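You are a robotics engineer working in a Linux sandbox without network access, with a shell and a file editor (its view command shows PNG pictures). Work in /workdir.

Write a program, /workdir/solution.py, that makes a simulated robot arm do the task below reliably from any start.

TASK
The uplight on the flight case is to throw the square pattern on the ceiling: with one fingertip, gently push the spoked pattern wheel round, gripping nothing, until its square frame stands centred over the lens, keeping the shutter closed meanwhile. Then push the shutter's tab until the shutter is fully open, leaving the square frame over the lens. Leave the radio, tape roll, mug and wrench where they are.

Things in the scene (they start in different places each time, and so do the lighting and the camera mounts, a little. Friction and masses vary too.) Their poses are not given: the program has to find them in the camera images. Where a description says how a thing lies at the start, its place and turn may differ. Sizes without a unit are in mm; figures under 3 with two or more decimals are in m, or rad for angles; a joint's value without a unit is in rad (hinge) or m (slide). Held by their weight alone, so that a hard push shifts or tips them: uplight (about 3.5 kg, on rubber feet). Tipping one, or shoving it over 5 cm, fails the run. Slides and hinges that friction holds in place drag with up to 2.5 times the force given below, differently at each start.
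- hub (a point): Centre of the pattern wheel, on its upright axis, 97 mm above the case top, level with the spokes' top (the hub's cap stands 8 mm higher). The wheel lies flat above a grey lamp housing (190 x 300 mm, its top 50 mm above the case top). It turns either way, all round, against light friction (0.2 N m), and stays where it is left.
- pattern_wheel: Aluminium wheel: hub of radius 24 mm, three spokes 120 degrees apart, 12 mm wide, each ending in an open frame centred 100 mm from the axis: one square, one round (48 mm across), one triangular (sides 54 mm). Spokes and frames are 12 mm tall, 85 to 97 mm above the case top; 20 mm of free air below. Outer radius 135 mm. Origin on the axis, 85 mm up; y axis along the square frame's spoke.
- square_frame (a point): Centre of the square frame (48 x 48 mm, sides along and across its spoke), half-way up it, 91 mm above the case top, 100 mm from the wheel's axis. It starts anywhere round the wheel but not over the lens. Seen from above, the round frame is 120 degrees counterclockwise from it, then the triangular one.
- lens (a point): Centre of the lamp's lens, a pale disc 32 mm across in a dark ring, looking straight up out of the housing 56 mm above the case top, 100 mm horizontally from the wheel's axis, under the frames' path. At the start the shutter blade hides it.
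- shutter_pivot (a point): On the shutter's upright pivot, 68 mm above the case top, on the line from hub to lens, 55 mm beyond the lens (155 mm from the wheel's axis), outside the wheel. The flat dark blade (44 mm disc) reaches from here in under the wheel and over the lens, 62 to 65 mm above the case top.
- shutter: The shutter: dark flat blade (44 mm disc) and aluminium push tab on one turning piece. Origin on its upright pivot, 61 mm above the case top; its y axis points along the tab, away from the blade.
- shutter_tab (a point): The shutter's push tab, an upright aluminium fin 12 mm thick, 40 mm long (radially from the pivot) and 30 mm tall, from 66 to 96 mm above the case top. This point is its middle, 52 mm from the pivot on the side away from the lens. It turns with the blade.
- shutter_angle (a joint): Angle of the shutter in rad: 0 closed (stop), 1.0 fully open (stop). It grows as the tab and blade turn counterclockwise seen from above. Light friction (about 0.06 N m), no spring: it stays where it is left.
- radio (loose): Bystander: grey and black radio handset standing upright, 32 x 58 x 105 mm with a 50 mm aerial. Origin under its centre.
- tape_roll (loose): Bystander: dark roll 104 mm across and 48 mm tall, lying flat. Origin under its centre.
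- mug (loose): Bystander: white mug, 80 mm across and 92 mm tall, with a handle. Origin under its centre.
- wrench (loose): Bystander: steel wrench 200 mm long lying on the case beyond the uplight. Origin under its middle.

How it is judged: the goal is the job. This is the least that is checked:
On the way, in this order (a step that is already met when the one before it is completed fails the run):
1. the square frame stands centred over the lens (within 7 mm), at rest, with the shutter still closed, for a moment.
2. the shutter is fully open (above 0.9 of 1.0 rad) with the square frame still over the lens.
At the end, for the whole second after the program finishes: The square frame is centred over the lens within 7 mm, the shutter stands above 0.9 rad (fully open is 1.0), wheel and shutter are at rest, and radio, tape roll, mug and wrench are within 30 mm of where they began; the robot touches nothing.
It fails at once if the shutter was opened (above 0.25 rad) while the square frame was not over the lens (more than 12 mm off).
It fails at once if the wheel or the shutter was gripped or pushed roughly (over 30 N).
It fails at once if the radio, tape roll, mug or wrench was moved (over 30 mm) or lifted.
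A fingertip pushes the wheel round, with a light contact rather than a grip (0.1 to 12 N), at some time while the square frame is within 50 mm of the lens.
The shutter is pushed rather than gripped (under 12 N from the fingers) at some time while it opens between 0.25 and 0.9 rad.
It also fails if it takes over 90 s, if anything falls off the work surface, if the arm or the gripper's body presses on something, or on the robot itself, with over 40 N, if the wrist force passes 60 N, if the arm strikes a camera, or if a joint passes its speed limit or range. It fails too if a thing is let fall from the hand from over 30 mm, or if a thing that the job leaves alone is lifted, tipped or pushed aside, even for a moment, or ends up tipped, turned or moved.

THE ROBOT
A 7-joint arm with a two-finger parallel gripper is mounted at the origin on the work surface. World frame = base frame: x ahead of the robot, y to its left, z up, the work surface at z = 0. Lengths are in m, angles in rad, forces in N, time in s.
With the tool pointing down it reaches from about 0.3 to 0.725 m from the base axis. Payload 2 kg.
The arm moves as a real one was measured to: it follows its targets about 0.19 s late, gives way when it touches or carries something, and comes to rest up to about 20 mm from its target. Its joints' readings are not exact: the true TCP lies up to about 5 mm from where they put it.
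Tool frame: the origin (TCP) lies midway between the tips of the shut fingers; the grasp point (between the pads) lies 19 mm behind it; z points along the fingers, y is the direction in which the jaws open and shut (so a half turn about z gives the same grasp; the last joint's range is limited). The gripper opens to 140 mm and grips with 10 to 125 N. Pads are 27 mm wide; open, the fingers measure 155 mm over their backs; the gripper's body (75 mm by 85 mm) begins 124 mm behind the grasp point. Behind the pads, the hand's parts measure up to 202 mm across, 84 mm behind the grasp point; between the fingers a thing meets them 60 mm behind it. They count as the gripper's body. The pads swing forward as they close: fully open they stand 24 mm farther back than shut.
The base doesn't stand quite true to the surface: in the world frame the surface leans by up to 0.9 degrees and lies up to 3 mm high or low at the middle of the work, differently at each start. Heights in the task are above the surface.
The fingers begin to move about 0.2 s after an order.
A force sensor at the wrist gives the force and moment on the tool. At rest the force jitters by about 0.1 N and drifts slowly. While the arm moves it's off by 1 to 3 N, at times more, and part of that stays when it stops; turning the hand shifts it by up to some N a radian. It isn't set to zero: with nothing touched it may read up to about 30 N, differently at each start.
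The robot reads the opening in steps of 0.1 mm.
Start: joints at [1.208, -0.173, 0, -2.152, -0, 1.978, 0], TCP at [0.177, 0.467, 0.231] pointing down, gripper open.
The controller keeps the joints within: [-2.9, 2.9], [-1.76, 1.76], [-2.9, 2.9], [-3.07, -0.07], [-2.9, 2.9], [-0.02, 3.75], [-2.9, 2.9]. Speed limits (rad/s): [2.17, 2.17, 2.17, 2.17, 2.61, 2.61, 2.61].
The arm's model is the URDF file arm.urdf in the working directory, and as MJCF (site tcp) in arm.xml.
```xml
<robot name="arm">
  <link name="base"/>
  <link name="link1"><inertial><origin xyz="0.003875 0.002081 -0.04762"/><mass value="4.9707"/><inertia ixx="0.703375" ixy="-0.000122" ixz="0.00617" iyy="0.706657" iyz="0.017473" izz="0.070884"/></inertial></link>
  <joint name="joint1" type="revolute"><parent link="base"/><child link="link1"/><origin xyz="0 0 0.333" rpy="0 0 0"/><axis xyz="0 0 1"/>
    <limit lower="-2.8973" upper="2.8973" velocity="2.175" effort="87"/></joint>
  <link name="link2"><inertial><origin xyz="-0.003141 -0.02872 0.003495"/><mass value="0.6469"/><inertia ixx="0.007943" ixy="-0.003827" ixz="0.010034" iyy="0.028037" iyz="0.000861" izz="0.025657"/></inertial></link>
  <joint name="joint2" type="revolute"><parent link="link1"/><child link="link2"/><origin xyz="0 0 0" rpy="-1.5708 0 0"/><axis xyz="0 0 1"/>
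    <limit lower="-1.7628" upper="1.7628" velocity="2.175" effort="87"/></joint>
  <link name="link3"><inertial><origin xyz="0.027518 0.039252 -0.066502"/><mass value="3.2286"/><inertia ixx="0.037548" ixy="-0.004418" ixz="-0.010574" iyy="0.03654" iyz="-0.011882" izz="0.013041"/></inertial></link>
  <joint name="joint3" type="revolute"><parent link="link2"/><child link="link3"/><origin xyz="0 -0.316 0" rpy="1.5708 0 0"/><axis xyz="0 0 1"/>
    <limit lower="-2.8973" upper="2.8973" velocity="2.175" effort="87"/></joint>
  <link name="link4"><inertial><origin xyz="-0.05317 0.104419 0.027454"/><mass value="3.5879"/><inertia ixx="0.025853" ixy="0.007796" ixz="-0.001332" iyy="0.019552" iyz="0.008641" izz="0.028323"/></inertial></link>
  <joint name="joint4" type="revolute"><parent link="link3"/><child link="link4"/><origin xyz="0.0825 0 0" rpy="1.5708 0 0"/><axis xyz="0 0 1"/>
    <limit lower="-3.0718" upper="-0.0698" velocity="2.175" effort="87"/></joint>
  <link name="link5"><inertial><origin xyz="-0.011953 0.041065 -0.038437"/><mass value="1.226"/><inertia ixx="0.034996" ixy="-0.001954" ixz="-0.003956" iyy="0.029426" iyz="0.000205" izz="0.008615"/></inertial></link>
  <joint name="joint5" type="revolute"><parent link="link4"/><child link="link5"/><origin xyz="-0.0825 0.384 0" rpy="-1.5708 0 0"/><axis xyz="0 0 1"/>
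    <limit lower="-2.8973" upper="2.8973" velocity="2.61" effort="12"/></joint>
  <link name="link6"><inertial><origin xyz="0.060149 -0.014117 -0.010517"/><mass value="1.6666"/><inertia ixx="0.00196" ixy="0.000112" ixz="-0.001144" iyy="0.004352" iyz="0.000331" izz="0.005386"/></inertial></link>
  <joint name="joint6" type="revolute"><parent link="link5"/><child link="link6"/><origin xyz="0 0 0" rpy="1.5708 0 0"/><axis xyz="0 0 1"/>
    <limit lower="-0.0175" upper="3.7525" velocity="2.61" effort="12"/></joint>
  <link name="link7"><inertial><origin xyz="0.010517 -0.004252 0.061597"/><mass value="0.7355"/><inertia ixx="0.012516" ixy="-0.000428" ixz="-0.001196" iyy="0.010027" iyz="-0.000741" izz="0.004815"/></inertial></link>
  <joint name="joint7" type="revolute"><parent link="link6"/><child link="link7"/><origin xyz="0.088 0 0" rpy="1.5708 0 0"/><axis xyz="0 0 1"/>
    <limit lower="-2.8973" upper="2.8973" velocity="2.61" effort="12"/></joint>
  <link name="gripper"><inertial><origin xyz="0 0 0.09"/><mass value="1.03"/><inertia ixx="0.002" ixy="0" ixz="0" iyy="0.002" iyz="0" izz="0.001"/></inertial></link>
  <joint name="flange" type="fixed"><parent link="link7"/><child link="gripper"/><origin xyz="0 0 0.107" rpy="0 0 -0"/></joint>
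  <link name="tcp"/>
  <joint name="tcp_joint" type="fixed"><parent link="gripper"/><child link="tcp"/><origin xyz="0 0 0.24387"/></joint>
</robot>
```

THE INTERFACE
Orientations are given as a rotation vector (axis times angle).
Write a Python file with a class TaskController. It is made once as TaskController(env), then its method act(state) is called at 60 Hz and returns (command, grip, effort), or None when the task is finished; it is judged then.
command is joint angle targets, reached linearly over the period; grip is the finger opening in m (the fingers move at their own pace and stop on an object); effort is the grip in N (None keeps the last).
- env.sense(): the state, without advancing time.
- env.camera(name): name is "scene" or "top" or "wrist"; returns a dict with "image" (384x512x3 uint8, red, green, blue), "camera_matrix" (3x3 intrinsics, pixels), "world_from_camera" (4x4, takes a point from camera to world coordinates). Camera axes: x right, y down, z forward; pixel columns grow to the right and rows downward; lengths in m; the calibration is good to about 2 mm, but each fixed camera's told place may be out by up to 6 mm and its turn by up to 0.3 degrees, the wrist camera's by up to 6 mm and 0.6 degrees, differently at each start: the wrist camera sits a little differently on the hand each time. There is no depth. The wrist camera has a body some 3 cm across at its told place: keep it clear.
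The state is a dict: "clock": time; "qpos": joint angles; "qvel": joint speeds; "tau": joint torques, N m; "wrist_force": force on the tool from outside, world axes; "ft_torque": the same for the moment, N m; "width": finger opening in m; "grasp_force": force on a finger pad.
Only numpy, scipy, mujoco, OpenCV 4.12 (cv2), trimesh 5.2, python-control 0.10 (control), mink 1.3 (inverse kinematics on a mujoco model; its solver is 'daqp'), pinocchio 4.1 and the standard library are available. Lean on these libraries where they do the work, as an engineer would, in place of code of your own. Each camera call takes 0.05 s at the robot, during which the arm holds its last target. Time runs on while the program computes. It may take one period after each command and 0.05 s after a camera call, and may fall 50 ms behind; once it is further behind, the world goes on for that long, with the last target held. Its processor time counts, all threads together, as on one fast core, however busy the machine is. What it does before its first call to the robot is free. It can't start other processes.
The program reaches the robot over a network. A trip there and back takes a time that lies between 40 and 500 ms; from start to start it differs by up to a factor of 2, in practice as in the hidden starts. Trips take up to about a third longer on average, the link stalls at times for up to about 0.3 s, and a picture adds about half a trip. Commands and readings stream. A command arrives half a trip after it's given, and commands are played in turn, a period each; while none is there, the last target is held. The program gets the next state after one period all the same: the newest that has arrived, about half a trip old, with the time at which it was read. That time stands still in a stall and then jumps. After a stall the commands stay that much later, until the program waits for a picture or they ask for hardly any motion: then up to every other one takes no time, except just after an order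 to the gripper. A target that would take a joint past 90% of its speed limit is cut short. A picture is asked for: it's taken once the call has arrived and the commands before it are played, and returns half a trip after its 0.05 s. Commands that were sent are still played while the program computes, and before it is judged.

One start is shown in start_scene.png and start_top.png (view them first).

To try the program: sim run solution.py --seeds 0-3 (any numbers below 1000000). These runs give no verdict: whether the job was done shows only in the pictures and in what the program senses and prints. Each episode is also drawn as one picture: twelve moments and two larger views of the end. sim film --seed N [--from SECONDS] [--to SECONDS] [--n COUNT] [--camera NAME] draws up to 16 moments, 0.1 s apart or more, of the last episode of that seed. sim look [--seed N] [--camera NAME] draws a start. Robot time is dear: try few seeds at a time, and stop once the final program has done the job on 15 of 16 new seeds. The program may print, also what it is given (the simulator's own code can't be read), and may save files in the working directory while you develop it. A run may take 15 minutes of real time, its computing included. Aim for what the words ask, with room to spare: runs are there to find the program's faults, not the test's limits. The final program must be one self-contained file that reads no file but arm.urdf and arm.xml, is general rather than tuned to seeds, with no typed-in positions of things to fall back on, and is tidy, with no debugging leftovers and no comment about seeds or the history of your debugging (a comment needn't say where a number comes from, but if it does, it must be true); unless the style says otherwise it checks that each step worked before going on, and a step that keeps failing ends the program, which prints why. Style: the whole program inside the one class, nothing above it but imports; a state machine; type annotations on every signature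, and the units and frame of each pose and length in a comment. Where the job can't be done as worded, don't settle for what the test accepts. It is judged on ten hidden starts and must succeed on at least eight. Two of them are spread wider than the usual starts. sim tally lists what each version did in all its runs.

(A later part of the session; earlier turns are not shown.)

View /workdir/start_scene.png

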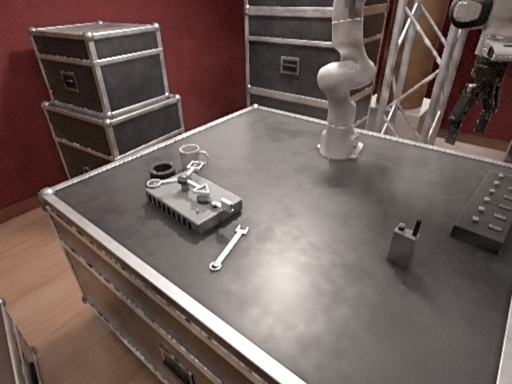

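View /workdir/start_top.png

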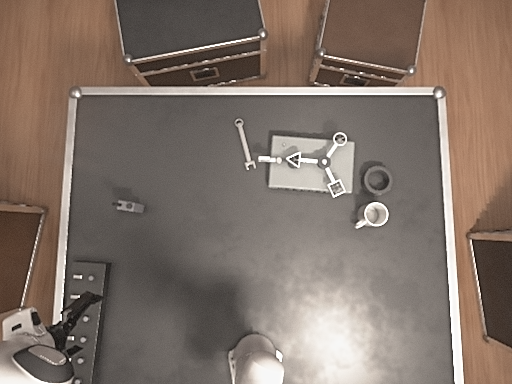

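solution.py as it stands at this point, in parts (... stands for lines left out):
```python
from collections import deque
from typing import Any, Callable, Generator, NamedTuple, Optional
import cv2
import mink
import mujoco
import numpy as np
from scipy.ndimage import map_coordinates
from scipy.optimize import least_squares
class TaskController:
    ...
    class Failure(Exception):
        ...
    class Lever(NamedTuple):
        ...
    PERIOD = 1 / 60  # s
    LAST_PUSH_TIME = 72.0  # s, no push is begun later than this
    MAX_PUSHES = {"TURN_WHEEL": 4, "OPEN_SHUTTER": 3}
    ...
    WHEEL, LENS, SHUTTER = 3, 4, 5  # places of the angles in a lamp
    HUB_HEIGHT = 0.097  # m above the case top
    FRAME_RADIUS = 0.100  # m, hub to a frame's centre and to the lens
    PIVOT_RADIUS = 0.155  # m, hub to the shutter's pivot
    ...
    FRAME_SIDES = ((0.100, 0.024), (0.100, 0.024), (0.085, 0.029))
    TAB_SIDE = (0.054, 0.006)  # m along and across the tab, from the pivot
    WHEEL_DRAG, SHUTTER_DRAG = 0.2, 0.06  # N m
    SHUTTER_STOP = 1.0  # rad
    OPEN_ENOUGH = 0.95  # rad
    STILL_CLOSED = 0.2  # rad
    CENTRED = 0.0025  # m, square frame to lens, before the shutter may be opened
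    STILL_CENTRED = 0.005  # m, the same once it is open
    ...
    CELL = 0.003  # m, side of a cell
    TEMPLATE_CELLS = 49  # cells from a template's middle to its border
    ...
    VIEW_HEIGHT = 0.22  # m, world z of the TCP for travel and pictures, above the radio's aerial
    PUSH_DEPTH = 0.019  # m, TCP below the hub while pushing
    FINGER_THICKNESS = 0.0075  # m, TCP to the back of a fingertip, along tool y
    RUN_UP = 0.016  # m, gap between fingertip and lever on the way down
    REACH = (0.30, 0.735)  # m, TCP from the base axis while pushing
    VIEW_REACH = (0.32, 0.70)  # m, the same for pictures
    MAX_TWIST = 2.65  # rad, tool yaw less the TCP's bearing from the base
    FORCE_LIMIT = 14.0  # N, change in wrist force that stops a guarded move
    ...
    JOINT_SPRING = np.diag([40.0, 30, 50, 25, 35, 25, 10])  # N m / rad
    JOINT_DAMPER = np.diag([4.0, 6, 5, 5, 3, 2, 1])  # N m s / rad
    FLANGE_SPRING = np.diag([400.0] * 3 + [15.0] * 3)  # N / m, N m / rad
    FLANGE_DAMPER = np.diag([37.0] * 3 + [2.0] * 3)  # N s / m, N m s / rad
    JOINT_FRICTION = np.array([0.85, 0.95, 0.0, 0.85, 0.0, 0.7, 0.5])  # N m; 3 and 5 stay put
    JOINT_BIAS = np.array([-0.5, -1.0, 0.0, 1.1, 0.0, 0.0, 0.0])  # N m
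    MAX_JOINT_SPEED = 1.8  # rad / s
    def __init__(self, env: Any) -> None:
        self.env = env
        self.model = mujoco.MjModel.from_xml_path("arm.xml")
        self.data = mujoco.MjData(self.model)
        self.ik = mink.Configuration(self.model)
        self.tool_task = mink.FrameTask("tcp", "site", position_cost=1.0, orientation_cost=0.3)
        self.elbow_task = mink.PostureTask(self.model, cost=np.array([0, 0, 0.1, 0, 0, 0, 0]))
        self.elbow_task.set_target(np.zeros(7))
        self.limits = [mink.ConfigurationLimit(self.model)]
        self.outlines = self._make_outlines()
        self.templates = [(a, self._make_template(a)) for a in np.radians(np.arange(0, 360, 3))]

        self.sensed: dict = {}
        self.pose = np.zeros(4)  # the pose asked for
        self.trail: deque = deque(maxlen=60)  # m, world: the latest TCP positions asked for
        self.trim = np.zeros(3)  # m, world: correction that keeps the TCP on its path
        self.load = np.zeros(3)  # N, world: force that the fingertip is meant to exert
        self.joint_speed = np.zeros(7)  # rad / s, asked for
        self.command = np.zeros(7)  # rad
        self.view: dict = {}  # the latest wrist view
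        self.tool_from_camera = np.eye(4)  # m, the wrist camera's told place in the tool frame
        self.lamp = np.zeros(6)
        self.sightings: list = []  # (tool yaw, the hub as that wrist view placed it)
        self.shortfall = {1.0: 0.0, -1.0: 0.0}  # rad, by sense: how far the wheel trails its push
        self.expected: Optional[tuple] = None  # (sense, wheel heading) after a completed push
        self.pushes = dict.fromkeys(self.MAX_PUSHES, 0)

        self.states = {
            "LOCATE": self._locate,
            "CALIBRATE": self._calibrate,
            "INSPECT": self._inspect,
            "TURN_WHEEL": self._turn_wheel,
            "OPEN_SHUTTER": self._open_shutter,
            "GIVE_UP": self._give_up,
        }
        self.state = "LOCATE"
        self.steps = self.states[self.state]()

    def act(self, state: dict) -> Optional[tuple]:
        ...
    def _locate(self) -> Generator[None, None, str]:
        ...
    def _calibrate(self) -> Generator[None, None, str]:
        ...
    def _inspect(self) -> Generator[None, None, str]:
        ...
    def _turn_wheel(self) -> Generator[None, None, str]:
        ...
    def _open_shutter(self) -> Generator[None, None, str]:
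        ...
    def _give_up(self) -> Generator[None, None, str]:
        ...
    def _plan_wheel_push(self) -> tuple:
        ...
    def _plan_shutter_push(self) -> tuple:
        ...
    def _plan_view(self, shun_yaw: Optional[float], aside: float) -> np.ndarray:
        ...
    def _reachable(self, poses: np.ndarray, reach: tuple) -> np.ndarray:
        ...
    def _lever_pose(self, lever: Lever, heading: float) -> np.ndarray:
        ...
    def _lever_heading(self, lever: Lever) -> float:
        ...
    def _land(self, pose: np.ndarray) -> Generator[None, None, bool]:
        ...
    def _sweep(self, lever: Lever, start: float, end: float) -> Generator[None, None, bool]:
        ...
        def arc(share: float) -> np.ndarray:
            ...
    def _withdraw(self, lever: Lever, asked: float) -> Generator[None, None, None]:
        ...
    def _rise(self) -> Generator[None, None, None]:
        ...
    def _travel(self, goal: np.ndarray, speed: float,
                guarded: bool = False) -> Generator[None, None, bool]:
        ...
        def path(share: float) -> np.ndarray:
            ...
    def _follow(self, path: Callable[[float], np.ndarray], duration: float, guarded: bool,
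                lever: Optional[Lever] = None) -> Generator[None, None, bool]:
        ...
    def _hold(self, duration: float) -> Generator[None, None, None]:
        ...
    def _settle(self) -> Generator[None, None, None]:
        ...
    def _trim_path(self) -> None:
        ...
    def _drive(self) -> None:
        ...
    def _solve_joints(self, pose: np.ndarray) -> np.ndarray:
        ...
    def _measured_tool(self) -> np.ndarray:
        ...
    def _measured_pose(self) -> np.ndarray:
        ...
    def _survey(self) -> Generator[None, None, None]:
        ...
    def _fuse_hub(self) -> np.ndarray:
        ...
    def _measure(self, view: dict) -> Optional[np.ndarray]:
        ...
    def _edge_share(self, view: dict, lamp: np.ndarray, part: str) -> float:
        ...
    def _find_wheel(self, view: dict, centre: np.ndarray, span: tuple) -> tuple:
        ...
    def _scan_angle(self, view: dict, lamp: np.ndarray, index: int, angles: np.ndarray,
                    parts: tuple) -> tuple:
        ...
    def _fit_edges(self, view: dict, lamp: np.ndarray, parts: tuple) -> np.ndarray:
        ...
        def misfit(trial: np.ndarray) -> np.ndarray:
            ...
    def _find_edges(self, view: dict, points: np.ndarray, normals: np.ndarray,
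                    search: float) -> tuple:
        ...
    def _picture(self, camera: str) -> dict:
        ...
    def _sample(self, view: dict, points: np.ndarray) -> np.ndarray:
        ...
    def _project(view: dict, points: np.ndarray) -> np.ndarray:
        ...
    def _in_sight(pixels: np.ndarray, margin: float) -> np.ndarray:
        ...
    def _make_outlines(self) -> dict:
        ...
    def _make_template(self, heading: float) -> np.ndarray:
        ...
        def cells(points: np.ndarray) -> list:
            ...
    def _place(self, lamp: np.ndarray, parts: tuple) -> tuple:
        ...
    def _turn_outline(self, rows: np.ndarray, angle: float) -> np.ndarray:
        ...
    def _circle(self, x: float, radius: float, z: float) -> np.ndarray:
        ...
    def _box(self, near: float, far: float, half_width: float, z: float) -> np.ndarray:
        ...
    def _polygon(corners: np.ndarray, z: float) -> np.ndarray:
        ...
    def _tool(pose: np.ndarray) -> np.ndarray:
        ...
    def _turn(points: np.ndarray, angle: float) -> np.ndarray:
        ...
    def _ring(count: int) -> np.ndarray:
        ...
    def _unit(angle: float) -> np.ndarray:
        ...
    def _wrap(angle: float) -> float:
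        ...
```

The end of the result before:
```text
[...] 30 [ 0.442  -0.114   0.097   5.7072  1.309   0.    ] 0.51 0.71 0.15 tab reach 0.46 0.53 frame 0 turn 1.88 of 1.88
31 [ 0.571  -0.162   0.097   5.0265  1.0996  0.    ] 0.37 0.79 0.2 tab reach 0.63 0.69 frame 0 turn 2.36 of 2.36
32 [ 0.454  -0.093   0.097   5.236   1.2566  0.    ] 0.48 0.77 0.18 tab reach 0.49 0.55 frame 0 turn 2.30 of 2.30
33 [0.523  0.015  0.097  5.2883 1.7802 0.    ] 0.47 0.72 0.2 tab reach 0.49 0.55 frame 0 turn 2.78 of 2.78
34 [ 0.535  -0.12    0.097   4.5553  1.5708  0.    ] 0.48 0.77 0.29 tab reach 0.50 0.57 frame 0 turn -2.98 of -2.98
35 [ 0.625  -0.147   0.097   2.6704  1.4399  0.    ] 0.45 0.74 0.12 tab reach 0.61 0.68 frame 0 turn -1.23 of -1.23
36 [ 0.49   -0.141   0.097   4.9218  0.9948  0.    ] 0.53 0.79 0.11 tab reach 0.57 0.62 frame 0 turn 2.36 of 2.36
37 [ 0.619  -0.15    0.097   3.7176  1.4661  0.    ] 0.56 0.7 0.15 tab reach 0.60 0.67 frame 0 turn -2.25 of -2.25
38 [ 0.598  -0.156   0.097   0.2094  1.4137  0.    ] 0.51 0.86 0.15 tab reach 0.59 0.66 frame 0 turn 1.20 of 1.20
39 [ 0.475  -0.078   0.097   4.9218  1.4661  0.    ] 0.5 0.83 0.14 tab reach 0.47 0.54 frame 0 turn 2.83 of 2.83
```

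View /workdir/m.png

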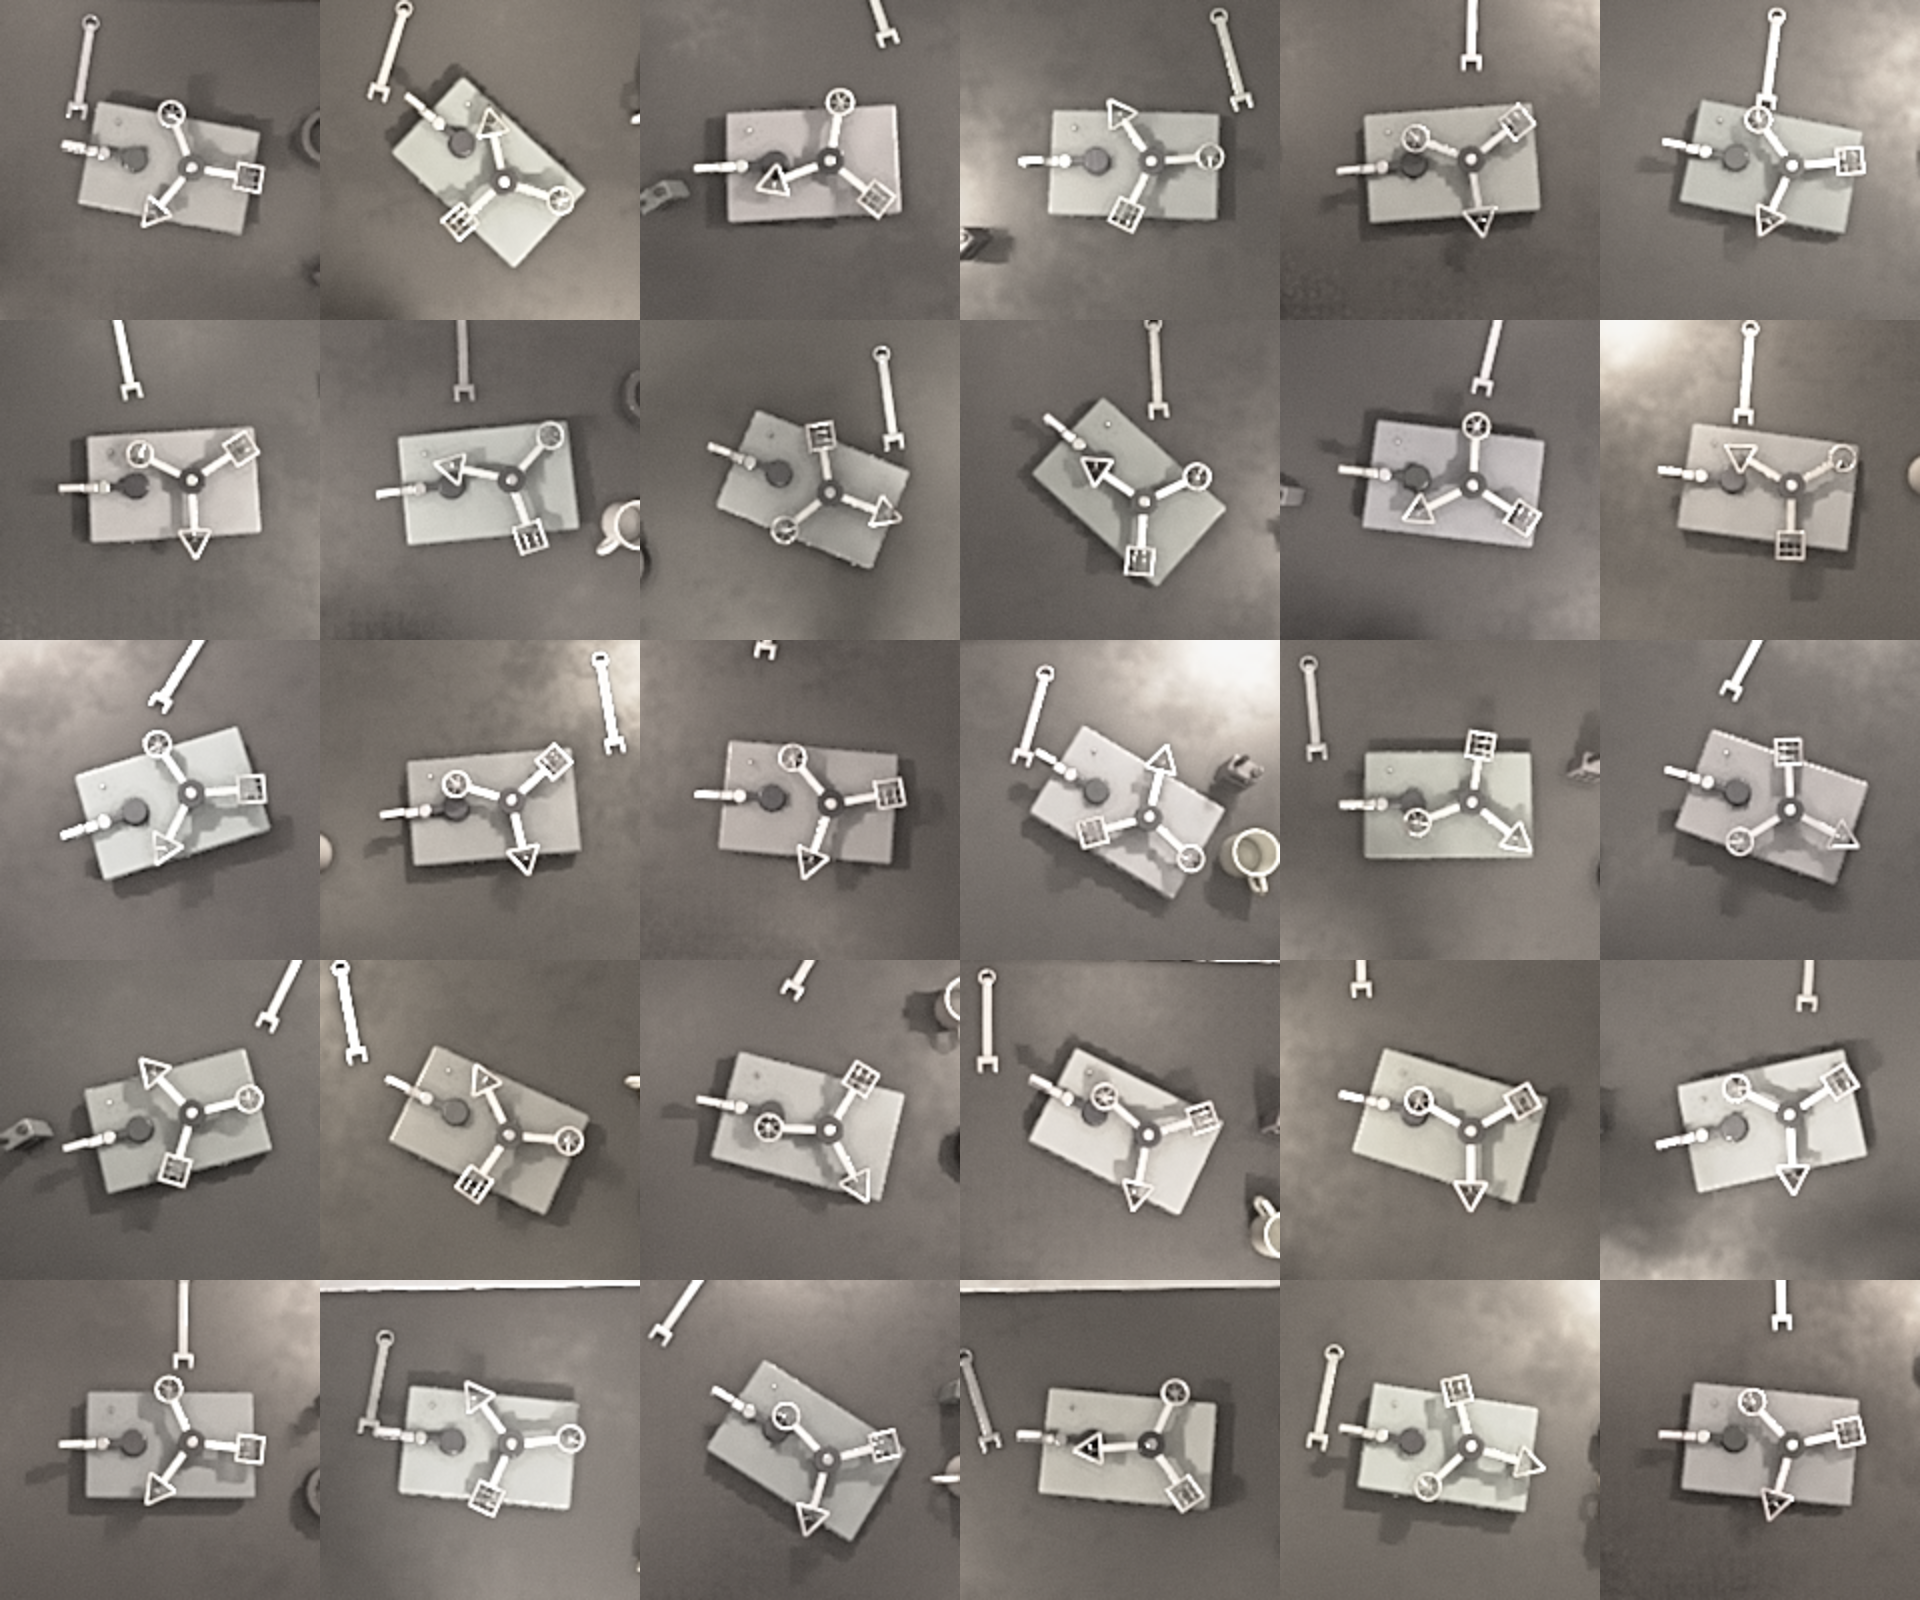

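```bash
cd /workdir; sed 's/{1.0: 0.0, -1.0: 0.0}/{1.0: 0.0, -1.0: 0.05}/' solution.py | cat - tail.py > dbg.py; sim run dbg.py --seeds 12
sed 's/{1.0: 0.0, -1.0: 0.0}/{1.0: 0.0, -1.0: -0.06}/; s/0.3 \* frame/9 * (frame != 3 - self.pushes["TURN_WHEEL"])/' solution.py | cat - tail.py > dbg2.py; sim run dbg2.py --seeds 25
```

```text
seed 12: ran (67.44 s, 1.3 s of it while the program computed)
  peaks (forces smoothed over 0.04 s; joint_speed as a share of its limit): {'wrist_N': 5.99, 'joint_speed': 0.62}
  printed:
       3.2 CALIBRATE [0.5421 0.1574 0.22   0.0698] err [ 0.6  0.9 -0.2  1.4] trim [-0.3 -0.1  0.6] F [ 1.7  5.2 -1.3]
      meas [0.4914 0.0792 0.1014 4.0264 1.6206 0.0253]
       6.0 INSPECT [0.4248 0.1189 0.22   2.2582] err [-1.2 -0.2 -0.2  1.6] trim [-0.2 -1.1  0.7] F [ 1.9  4.9 -1.2]
      meas [0.4944 0.0781 0.1021 4.0289 1.6155 0.0359]
    6.0 s: square frame 241.3 mm from the lens, shutter at 0.04 rad
       9.8 TURN_WHEEL [ 0.4705 -0.023   0.0804  1.0473] err [  0.6  -0.8   0.4 -18.6] trim [0.3 0.8 0.6] F [ 1.5  5.1 -1.3]
       17.2 TURN_WHEEL [ 0.4543  0.1768  0.0804 -1.4961] err [2.5 2.2 0.5 2.6] trim [ 4.6 -0.6  2.8] F [-1.   7.5 -2.3]
         sweep -2.094 -4.638 reached -4.664
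       18.3 TURN_WHEEL [ 0.4588  0.1784  0.0804 -1.5415] err [2.3 2.  0.6 2.3] trim [ 4.2 -1.3  2.6] F [-0.6  7.7 -2.1]
         sweep -4.638 -4.683 reached -4.706
       19.4 TURN_WHEEL [ 0.4598  0.1788  0.0804 -1.5513] err [1.7 1.7 0.6 3.3] trim [ 3.6 -2.   2.4] F [-0.8  8.  -2. ]
         sweep -4.683 -4.693 reached -4.710
       23.2 INSPECT [ 0.5719  0.1359  0.22   -0.1424] err [ 0.9 -1.  -0.3  1.9] trim [-0.4 -0.8  0.5] F [ 1.6  6.1 -1.2]
      meas [0.4913 0.079  0.0985 1.5434 1.615  0.0259]
    23.2 s: square frame 7.2 mm from the lens, shutter at 0.03 rad
       27.9 TURN_WHEEL [ 0.5427  0.1717  0.0798 -1.7582] err [ 0.4 -0.8  0.3 -2.2] trim [-0.9  1.5  1.3] F [ 2.   5.3 -1.3]
       29.5 TURN_WHEEL [ 0.5282  0.1781  0.0798 -1.6066] err [-3.5  0.2 -2.1 -1.1] trim [-0.8  1.7  2.1] F [ 3.2  5.8 -2. ]
         sweep 1.383 1.535 reached 1.571
       30.6 TURN_WHEEL [ 0.5244  0.1793  0.0798 -1.5689] err [-0.5 -0.5 -2.  -2.6] trim [-0.1  1.8  2.9] F [ 3.9  5.2 -2.8]
         sweep 1.535 1.573 reached 1.578
       31.7 TURN_WHEEL [ 0.5212  0.1803  0.0798 -1.5371] err [-0.4 -0.3 -1.8 -3.8] trim [-0.   2.   3.7] F [ 3.5  5.6 -1.9]
         sweep 1.573 1.605 reached 1.609
       35.7 INSPECT [ 0.5718  0.1358  0.22   -0.1426] err [-0.1  0.3 -0.1  1.4] trim [-1.3  0.6  0.8] F [ 1.8  5.6 -1.2]
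      meas [0.4913 0.079  0.0981 1.583  1.6126 0.0396]
    35.7 s: square frame 3.0 mm from the lens, shutter at 0.04 rad
       40.4 TURN_WHEEL [ 0.539   0.1735  0.0795 -1.7186] err [ 0.3 -0.5  0.6 -3.8] trim [-0.9  1.3  1.5] F [ 2.   5.5 -1.3]
       41.8 TURN_WHEEL [ 0.5258  0.1788  0.0795 -1.5831] err [-4.8  0.1 -1.7 -0.9] trim [-0.7  1.5  2.3] F [ 3.5  5.7 -2.1]
         sweep 1.423 1.559 reached 1.607
       42.8 TURN_WHEEL [ 0.5231  0.1797  0.0795 -1.5563] err [-2.3 -0.5 -1.6 -2.1] trim [0.7 1.6 2.9] F [ 2.8  5.5 -2.1]
         sweep 1.559 1.585 reached 1.609
       43.8 TURN_WHEEL [ 0.5206  0.1804  0.0795 -1.5311] err [ 0.  -0.8 -1.4 -3.9] trim [1.1 1.9 3.5] F [ 3.9  5.  -2.4]
         sweep 1.585 1.610 reached 1.611
       44.9 TURN_WHEEL [ 0.5182  0.181   0.0795 -1.5075] err [ 0.5 -0.7 -1.2 -4.2] trim [1.2 2.1 4. ] F [ 3.4  5.5 -2.5]
         sweep 1.610 1.634 reached 1.629
       45.9 TURN_WHEEL [ 0.5174  0.1812  0.0795 -1.4997] err [ 0.7 -0.3 -0.6 -4.4] trim [1.2 2.3 4.4] F [ 3.7  5.3 -2.6]
         sweep 1.634 1.642 reached 1.635
       50.0 INSPECT [ 0.5719  0.1357  0.22   -0.1427] err [-0.1  0.3 -0.2  1.4] trim [-1.3  0.5  0.7] F [ 1.7  5.3 -1.2]
      meas [0.4913 0.0791 0.0984 1.6106 1.6154 0.0277]
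    50.0 s: square frame 0.5 mm from the lens, shutter at 0.03 rad
       54.8 OPEN_SHUTTER [ 0.5113  0.2837  0.0794 -1.7947] err [-0.3 -0.   0.2 -3. ] trim [-1.   0.7  1.3] F [ 1.9  5.6 -1.4]
       58.8 OPEN_SHUTTER [ 0.4503  0.2766  0.0794 -0.6262] err [ 1.5  2.1  0.1 -1.8] trim [-0.6 -0.6  3.2] F [ 2.6  7.3 -2.1]
         sweep 1.347 2.515 reached 2.468
       60.0 OPEN_SHUTTER [ 0.4463  0.273   0.0794 -0.5286] err [ 1.1  1.9  0.1 -1.3] trim [-0.3 -0.8  3.2] F [ 2.1  7.7 -2.4]
         sweep 2.515 2.613 reached 2.573
       61.2 OPEN_SHUTTER [ 0.4441  0.2705  0.0794 -0.4686] err [ 2.   3.1  0.1 -1.9] trim [-0.2 -1.   3.1] F [ 1.7  9.9 -2.8]
         sweep 2.613 2.673 reached 2.604
       62.3 OPEN_SHUTTER [ 0.442   0.2679  0.0794 -0.4086] err [ 4.   6.4  0.2 -1.1] trim [-0.1 -1.4  3.1] F [ 2.2 11.1 -3.3]
         sweep 2.673 2.733 reached 2.594
       65.8 INSPECT [ 0.5717  0.1357  0.22   -0.1427] err [ 0.3 -0.9 -0.3  4.1] trim [-1.4 -0.7  0.7] F [ 1.4  5.7 -1.2]
      meas [0.4913 0.0791 0.0984 1.6101 1.6148 1.0152]
    65.8 s: square frame 0.5 mm from the lens, shutter at 1.02 rad
    data/r_0.487_0.084.pkl [0.4931 0.0792 0.0982 1.6101 1.6148 1.0152] {1.0: np.float64(0.024265958010262878), -1.0: np.float64(-0.029890704924561362)}
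seed 12 drawn, picture: /workdir/pics/film_9_12.png
1 run
seed 25: ran (79.18 s, 1.41 s of it while the program computed)
  peaks (forces smoothed over 0.04 s; joint_speed as a share of its limit): {'wrist_N': 5.35, 'joint_speed': 0.62}
  printed:
       4.7 CALIBRATE [ 0.6638 -0.192   0.22   -0.1207] err [-0.7 -2.8  0.1 -4. ] trim [-1.6 -1.3  1.4] F [ 0.1 -3.2  0.2]
      meas [ 0.5848 -0.2536  0.0997  1.7981  0.9913 -0.0031]
       7.6 INSPECT [ 0.5119 -0.1813  0.22    1.867 ] err [-1.8  0.2 -0.4  0. ] trim [-1.6  1.   1.6] F [ 0.3 -3.3  0.4]
      meas [ 0.5871 -0.2467  0.0992  1.8011  0.9904  0.0108]
    7.6 s: square frame 81.1 mm from the lens, shutter at 0.01 rad
       12.7 TURN_WHEEL [ 0.6721 -0.222   0.0792 -0.105 ] err [ 0.1 -0.2  0.1 -2.5] trim [-0.5  3.9  1.4] F [ 0.3 -3.3  0.1]
       15.9 TURN_WHEEL [ 0.6629 -0.2973  0.0792 -0.9499] err [ 0.1  3.2  0.2 -0.3] trim [1.1 3.7 1.1] F [ 1.6 -1.3  0.9]
         sweep -0.105 -0.950 reached -0.926
       17.2 TURN_WHEEL [ 0.6577 -0.305   0.0792 -1.0502] err [ 1.2  2.9 -0.3 -0.7] trim [1.7 3.3 1.1] F [ 1.1 -1.1  1.2]
         sweep -0.950 -1.050 reached -1.021
       18.3 TURN_WHEEL [ 0.6566 -0.3064  0.0792 -1.0697] err [ 1.3  2.7 -0.4 -0.3] trim [1.9 3.1 1.2] F [ 1.3 -1.2  1.5]
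         sweep -1.050 -1.070 reached -1.040
       21.4 INSPECT [ 0.6622 -0.2268  0.22   -0.7275] err [ 1.8  0.  -1.7 -1.5] trim [-2.1  2.4  0.9] F [ 0.5 -3.3  0.5]
      meas [ 0.5819 -0.2535  0.0989  1.0499  0.9948 -0.019 ]
    21.4 s: square frame 5.5 mm from the lens, shutter at -0.02 rad
       25.6 TURN_WHEEL [ 0.4901 -0.2967  0.0791  0.1627] err [-0.2  0.2  0.3  2.7] trim [-0.6  1.8  1.1] F [ 0.1 -3.4  0.2]
       27.0 TURN_WHEEL [ 0.4847 -0.2841  0.0791  0.0321] err [-1.2  3.6 -1.4  0.8] trim [-0.5  1.8  1.6] F [ 0.4 -3.3  0.2]
         sweep -2.979 -3.109 reached -3.145
       28.2 TURN_WHEEL [ 0.4835 -0.2803  0.0791 -0.0053] err [-0.5  1.8 -1.   1.1] trim [-0.2  1.   2.2] F [-0.1 -5.  -0.5]
         sweep -3.109 -3.147 reached -3.165
       29.2 TURN_WHEEL [ 0.4828 -0.2783  0.0791 -0.0262] err [-0.1 -0.2 -1.   0.7] trim [-0.1  0.7  2.5] F [ 0.5 -5.2 -0.7]
         sweep -3.147 -3.168 reached -3.166
       30.4 TURN_WHEEL [ 0.4823 -0.2762  0.0791 -0.0464] err [ 0.1 -1.3 -0.9  0. ] trim [-0.1  0.7  2.9] F [ 0.3 -5.1 -0.9]
         sweep -3.168 -3.188 reached -3.175
       31.4 TURN_WHEEL [ 0.482  -0.275   0.0791 -0.0583] err [ 0.  -1.1 -0.9  0.2] trim [0.  0.7 3.3] F [ 0.2 -5.  -1.1]
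         sweep -3.188 -3.200 reached -3.189
       34.9 INSPECT [ 0.6516 -0.2159  0.22   -0.3274] err [ 0.6 -0.6  1.1 -3.3] trim [-1.4  1.6  0.4] F [ 0.4 -3.1 -0. ]
      meas [ 0.5839 -0.2539  0.0984  1.0244  0.9891  0.0106]
    34.9 s: square frame 3.5 mm from the lens, shutter at 0.01 rad
       39.7 TURN_WHEEL [ 0.5921 -0.1449  0.079  -1.9572] err [-0.  -0.3  0.6 -3.8] trim [-0.5  1.9  1.6] F [ 0.4 -3.5  0.3]
       41.1 TURN_WHEEL [ 0.6067 -0.1471  0.079  -2.0972] err [-0.8 -1.2  2.  -3.4] trim [-0.5  2.4  1.1] F [-1.7 -2.7  1.3]
         sweep 1.184 1.044 reached 1.045
       42.4 TURN_WHEEL [ 0.6136 -0.1489  0.079  -2.1657] err [-1.  -1.   1.8 -3.6] trim [-0.3  3.   0.2] F [-1.7 -2.9  1.3]
         sweep 1.044 0.976 reached 0.979
       43.5 TURN_WHEEL [ 0.6148 -0.1493  0.079  -2.178 ] err [-0.6 -1.   1.5 -3.3] trim [-0.2  3.4 -0.5] F [-1.6 -2.9  1.7]
         sweep 0.976 0.964 reached 0.963
       47.4 INSPECT [ 0.6622 -0.2268  0.22   -0.7275] err [-0.3  0.6  0.6  2.6] trim [-1.4  2.1  1.3] F [ 0.6 -3.3 -0.2]
      meas [ 0.582  -0.2536  0.0988  0.9357  0.9935 -0.0122]
    47.4 s: square frame 5.8 mm from the lens, shutter at -0.01 rad
       52.1 TURN_WHEEL [ 0.6771 -0.2019  0.079  -2.3659] err [ 0.1 -0.6  0.4 -3.3] trim [-0.1  2.2  1.6] F [ 0.4 -3.3  0.5]
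       53.7 TURN_WHEEL [ 0.6697 -0.1895  0.079  -2.2281] err [-3.2  2.6 -2.4 -1. ] trim [-0.1  2.3  2.5] F [ 0.7 -3.4 -0.1]
         sweep 0.776 0.914 reached 0.955
       54.9 TURN_WHEEL [ 0.6677 -0.1867  0.079  -2.1956] err [-1.5  0.9 -2.  -2.6] trim [0.8 1.7 3.5] F [ 1.8 -4.  -0.7]
         sweep 0.914 0.946 reached 0.963
       56.0 TURN_WHEEL [ 0.666  -0.1846  0.079  -2.1696] err [ 0.5 -1.2 -2.  -3.9] trim [1.1 1.7 4.2] F [ 1.6 -4.4 -1. ]
         sweep 0.946 0.972 reached 0.961
       57.1 TURN_WHEEL [ 0.6642 -0.1823  0.079  -2.1421] err [ 0.8 -1.2 -1.9 -4. ] trim [1.2 1.8 5. ] F [ 1.5 -4.5 -1.4]
         sweep 0.972 1.000 reached 0.986
       61.3 INSPECT [ 0.662  -0.2267  0.22   -0.7274] err [ 1.2 -0.3 -0.6  1. ] trim [-2.1  2.2  2.2] F [ 0.4 -3.2  0.1]
      meas [ 0.582  -0.2535  0.099   0.9627  0.9805  0.0492]
    61.3 s: square frame 1.8 mm from the lens, shutter at 0.05 rad
       66.3 OPEN_SHUTTER [ 0.719  -0.0945  0.079  -2.4082] err [ 0.  -0.1  0.  -3. ] trim [-0.3  2.   1.8] F [ 0.8 -3.1  0.2]
       70.2 OPEN_SHUTTER [ 0.6663 -0.0651  0.079  -1.2611] err [ 3.   1.7 -0.2 -1.4] trim [-1.5 -0.6  4.5] F [ 2.2 -1.1 -0.6]
         sweep 0.733 1.881 reached 1.819
       71.6 OPEN_SHUTTER [ 0.6601 -0.0658  0.079  -1.1499] err [ 1.9  1.8 -0.2 -0.7] trim [-1.5 -1.5  4.6] F [ 2.2 -0.9 -0.1]
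         sweep 1.881 1.992 reached 1.947
       72.8 OPEN_SHUTTER [ 0.6569 -0.0665  0.079  -1.0899] err [ 3.6  1.6  0.2 -1.1] trim [-1.4 -2.   4.6] F [ 2.8  0.2 -0.8]
         sweep 1.992 2.052 reached 1.979
       74.0 OPEN_SHUTTER [ 0.6537 -0.0674  0.079  -1.0299] err [ 7.2  3.2  0.3 -1.1] trim [-1.7 -2.4  4.6] F [ 3.6  0.8 -1.1]
         sweep 2.052 2.112 reached 1.968
       77.5 INSPECT [ 0.6625 -0.207   0.22   -0.7277] err [-0.8 -0.3 -0.2  4.7] trim [-2.   1.2  1.2] F [ 0.7 -3.3  0.2]
      meas [ 0.5819 -0.2536  0.0988  0.9617  0.9912  0.9852]
    77.5 s: square frame 3.0 mm from the lens, shutter at 0.99 rad
    data/r_0.577_-0.243.pkl [ 0.5836 -0.2494  0.098   0.9617  0.9912  0.9852] {1.0: np.float64(0.023658186048732155), -1.0: np.float64(-0.027142182324869424)}
seed 25 drawn, picture: /workdir/pics/film_10_25.png
1 run
```

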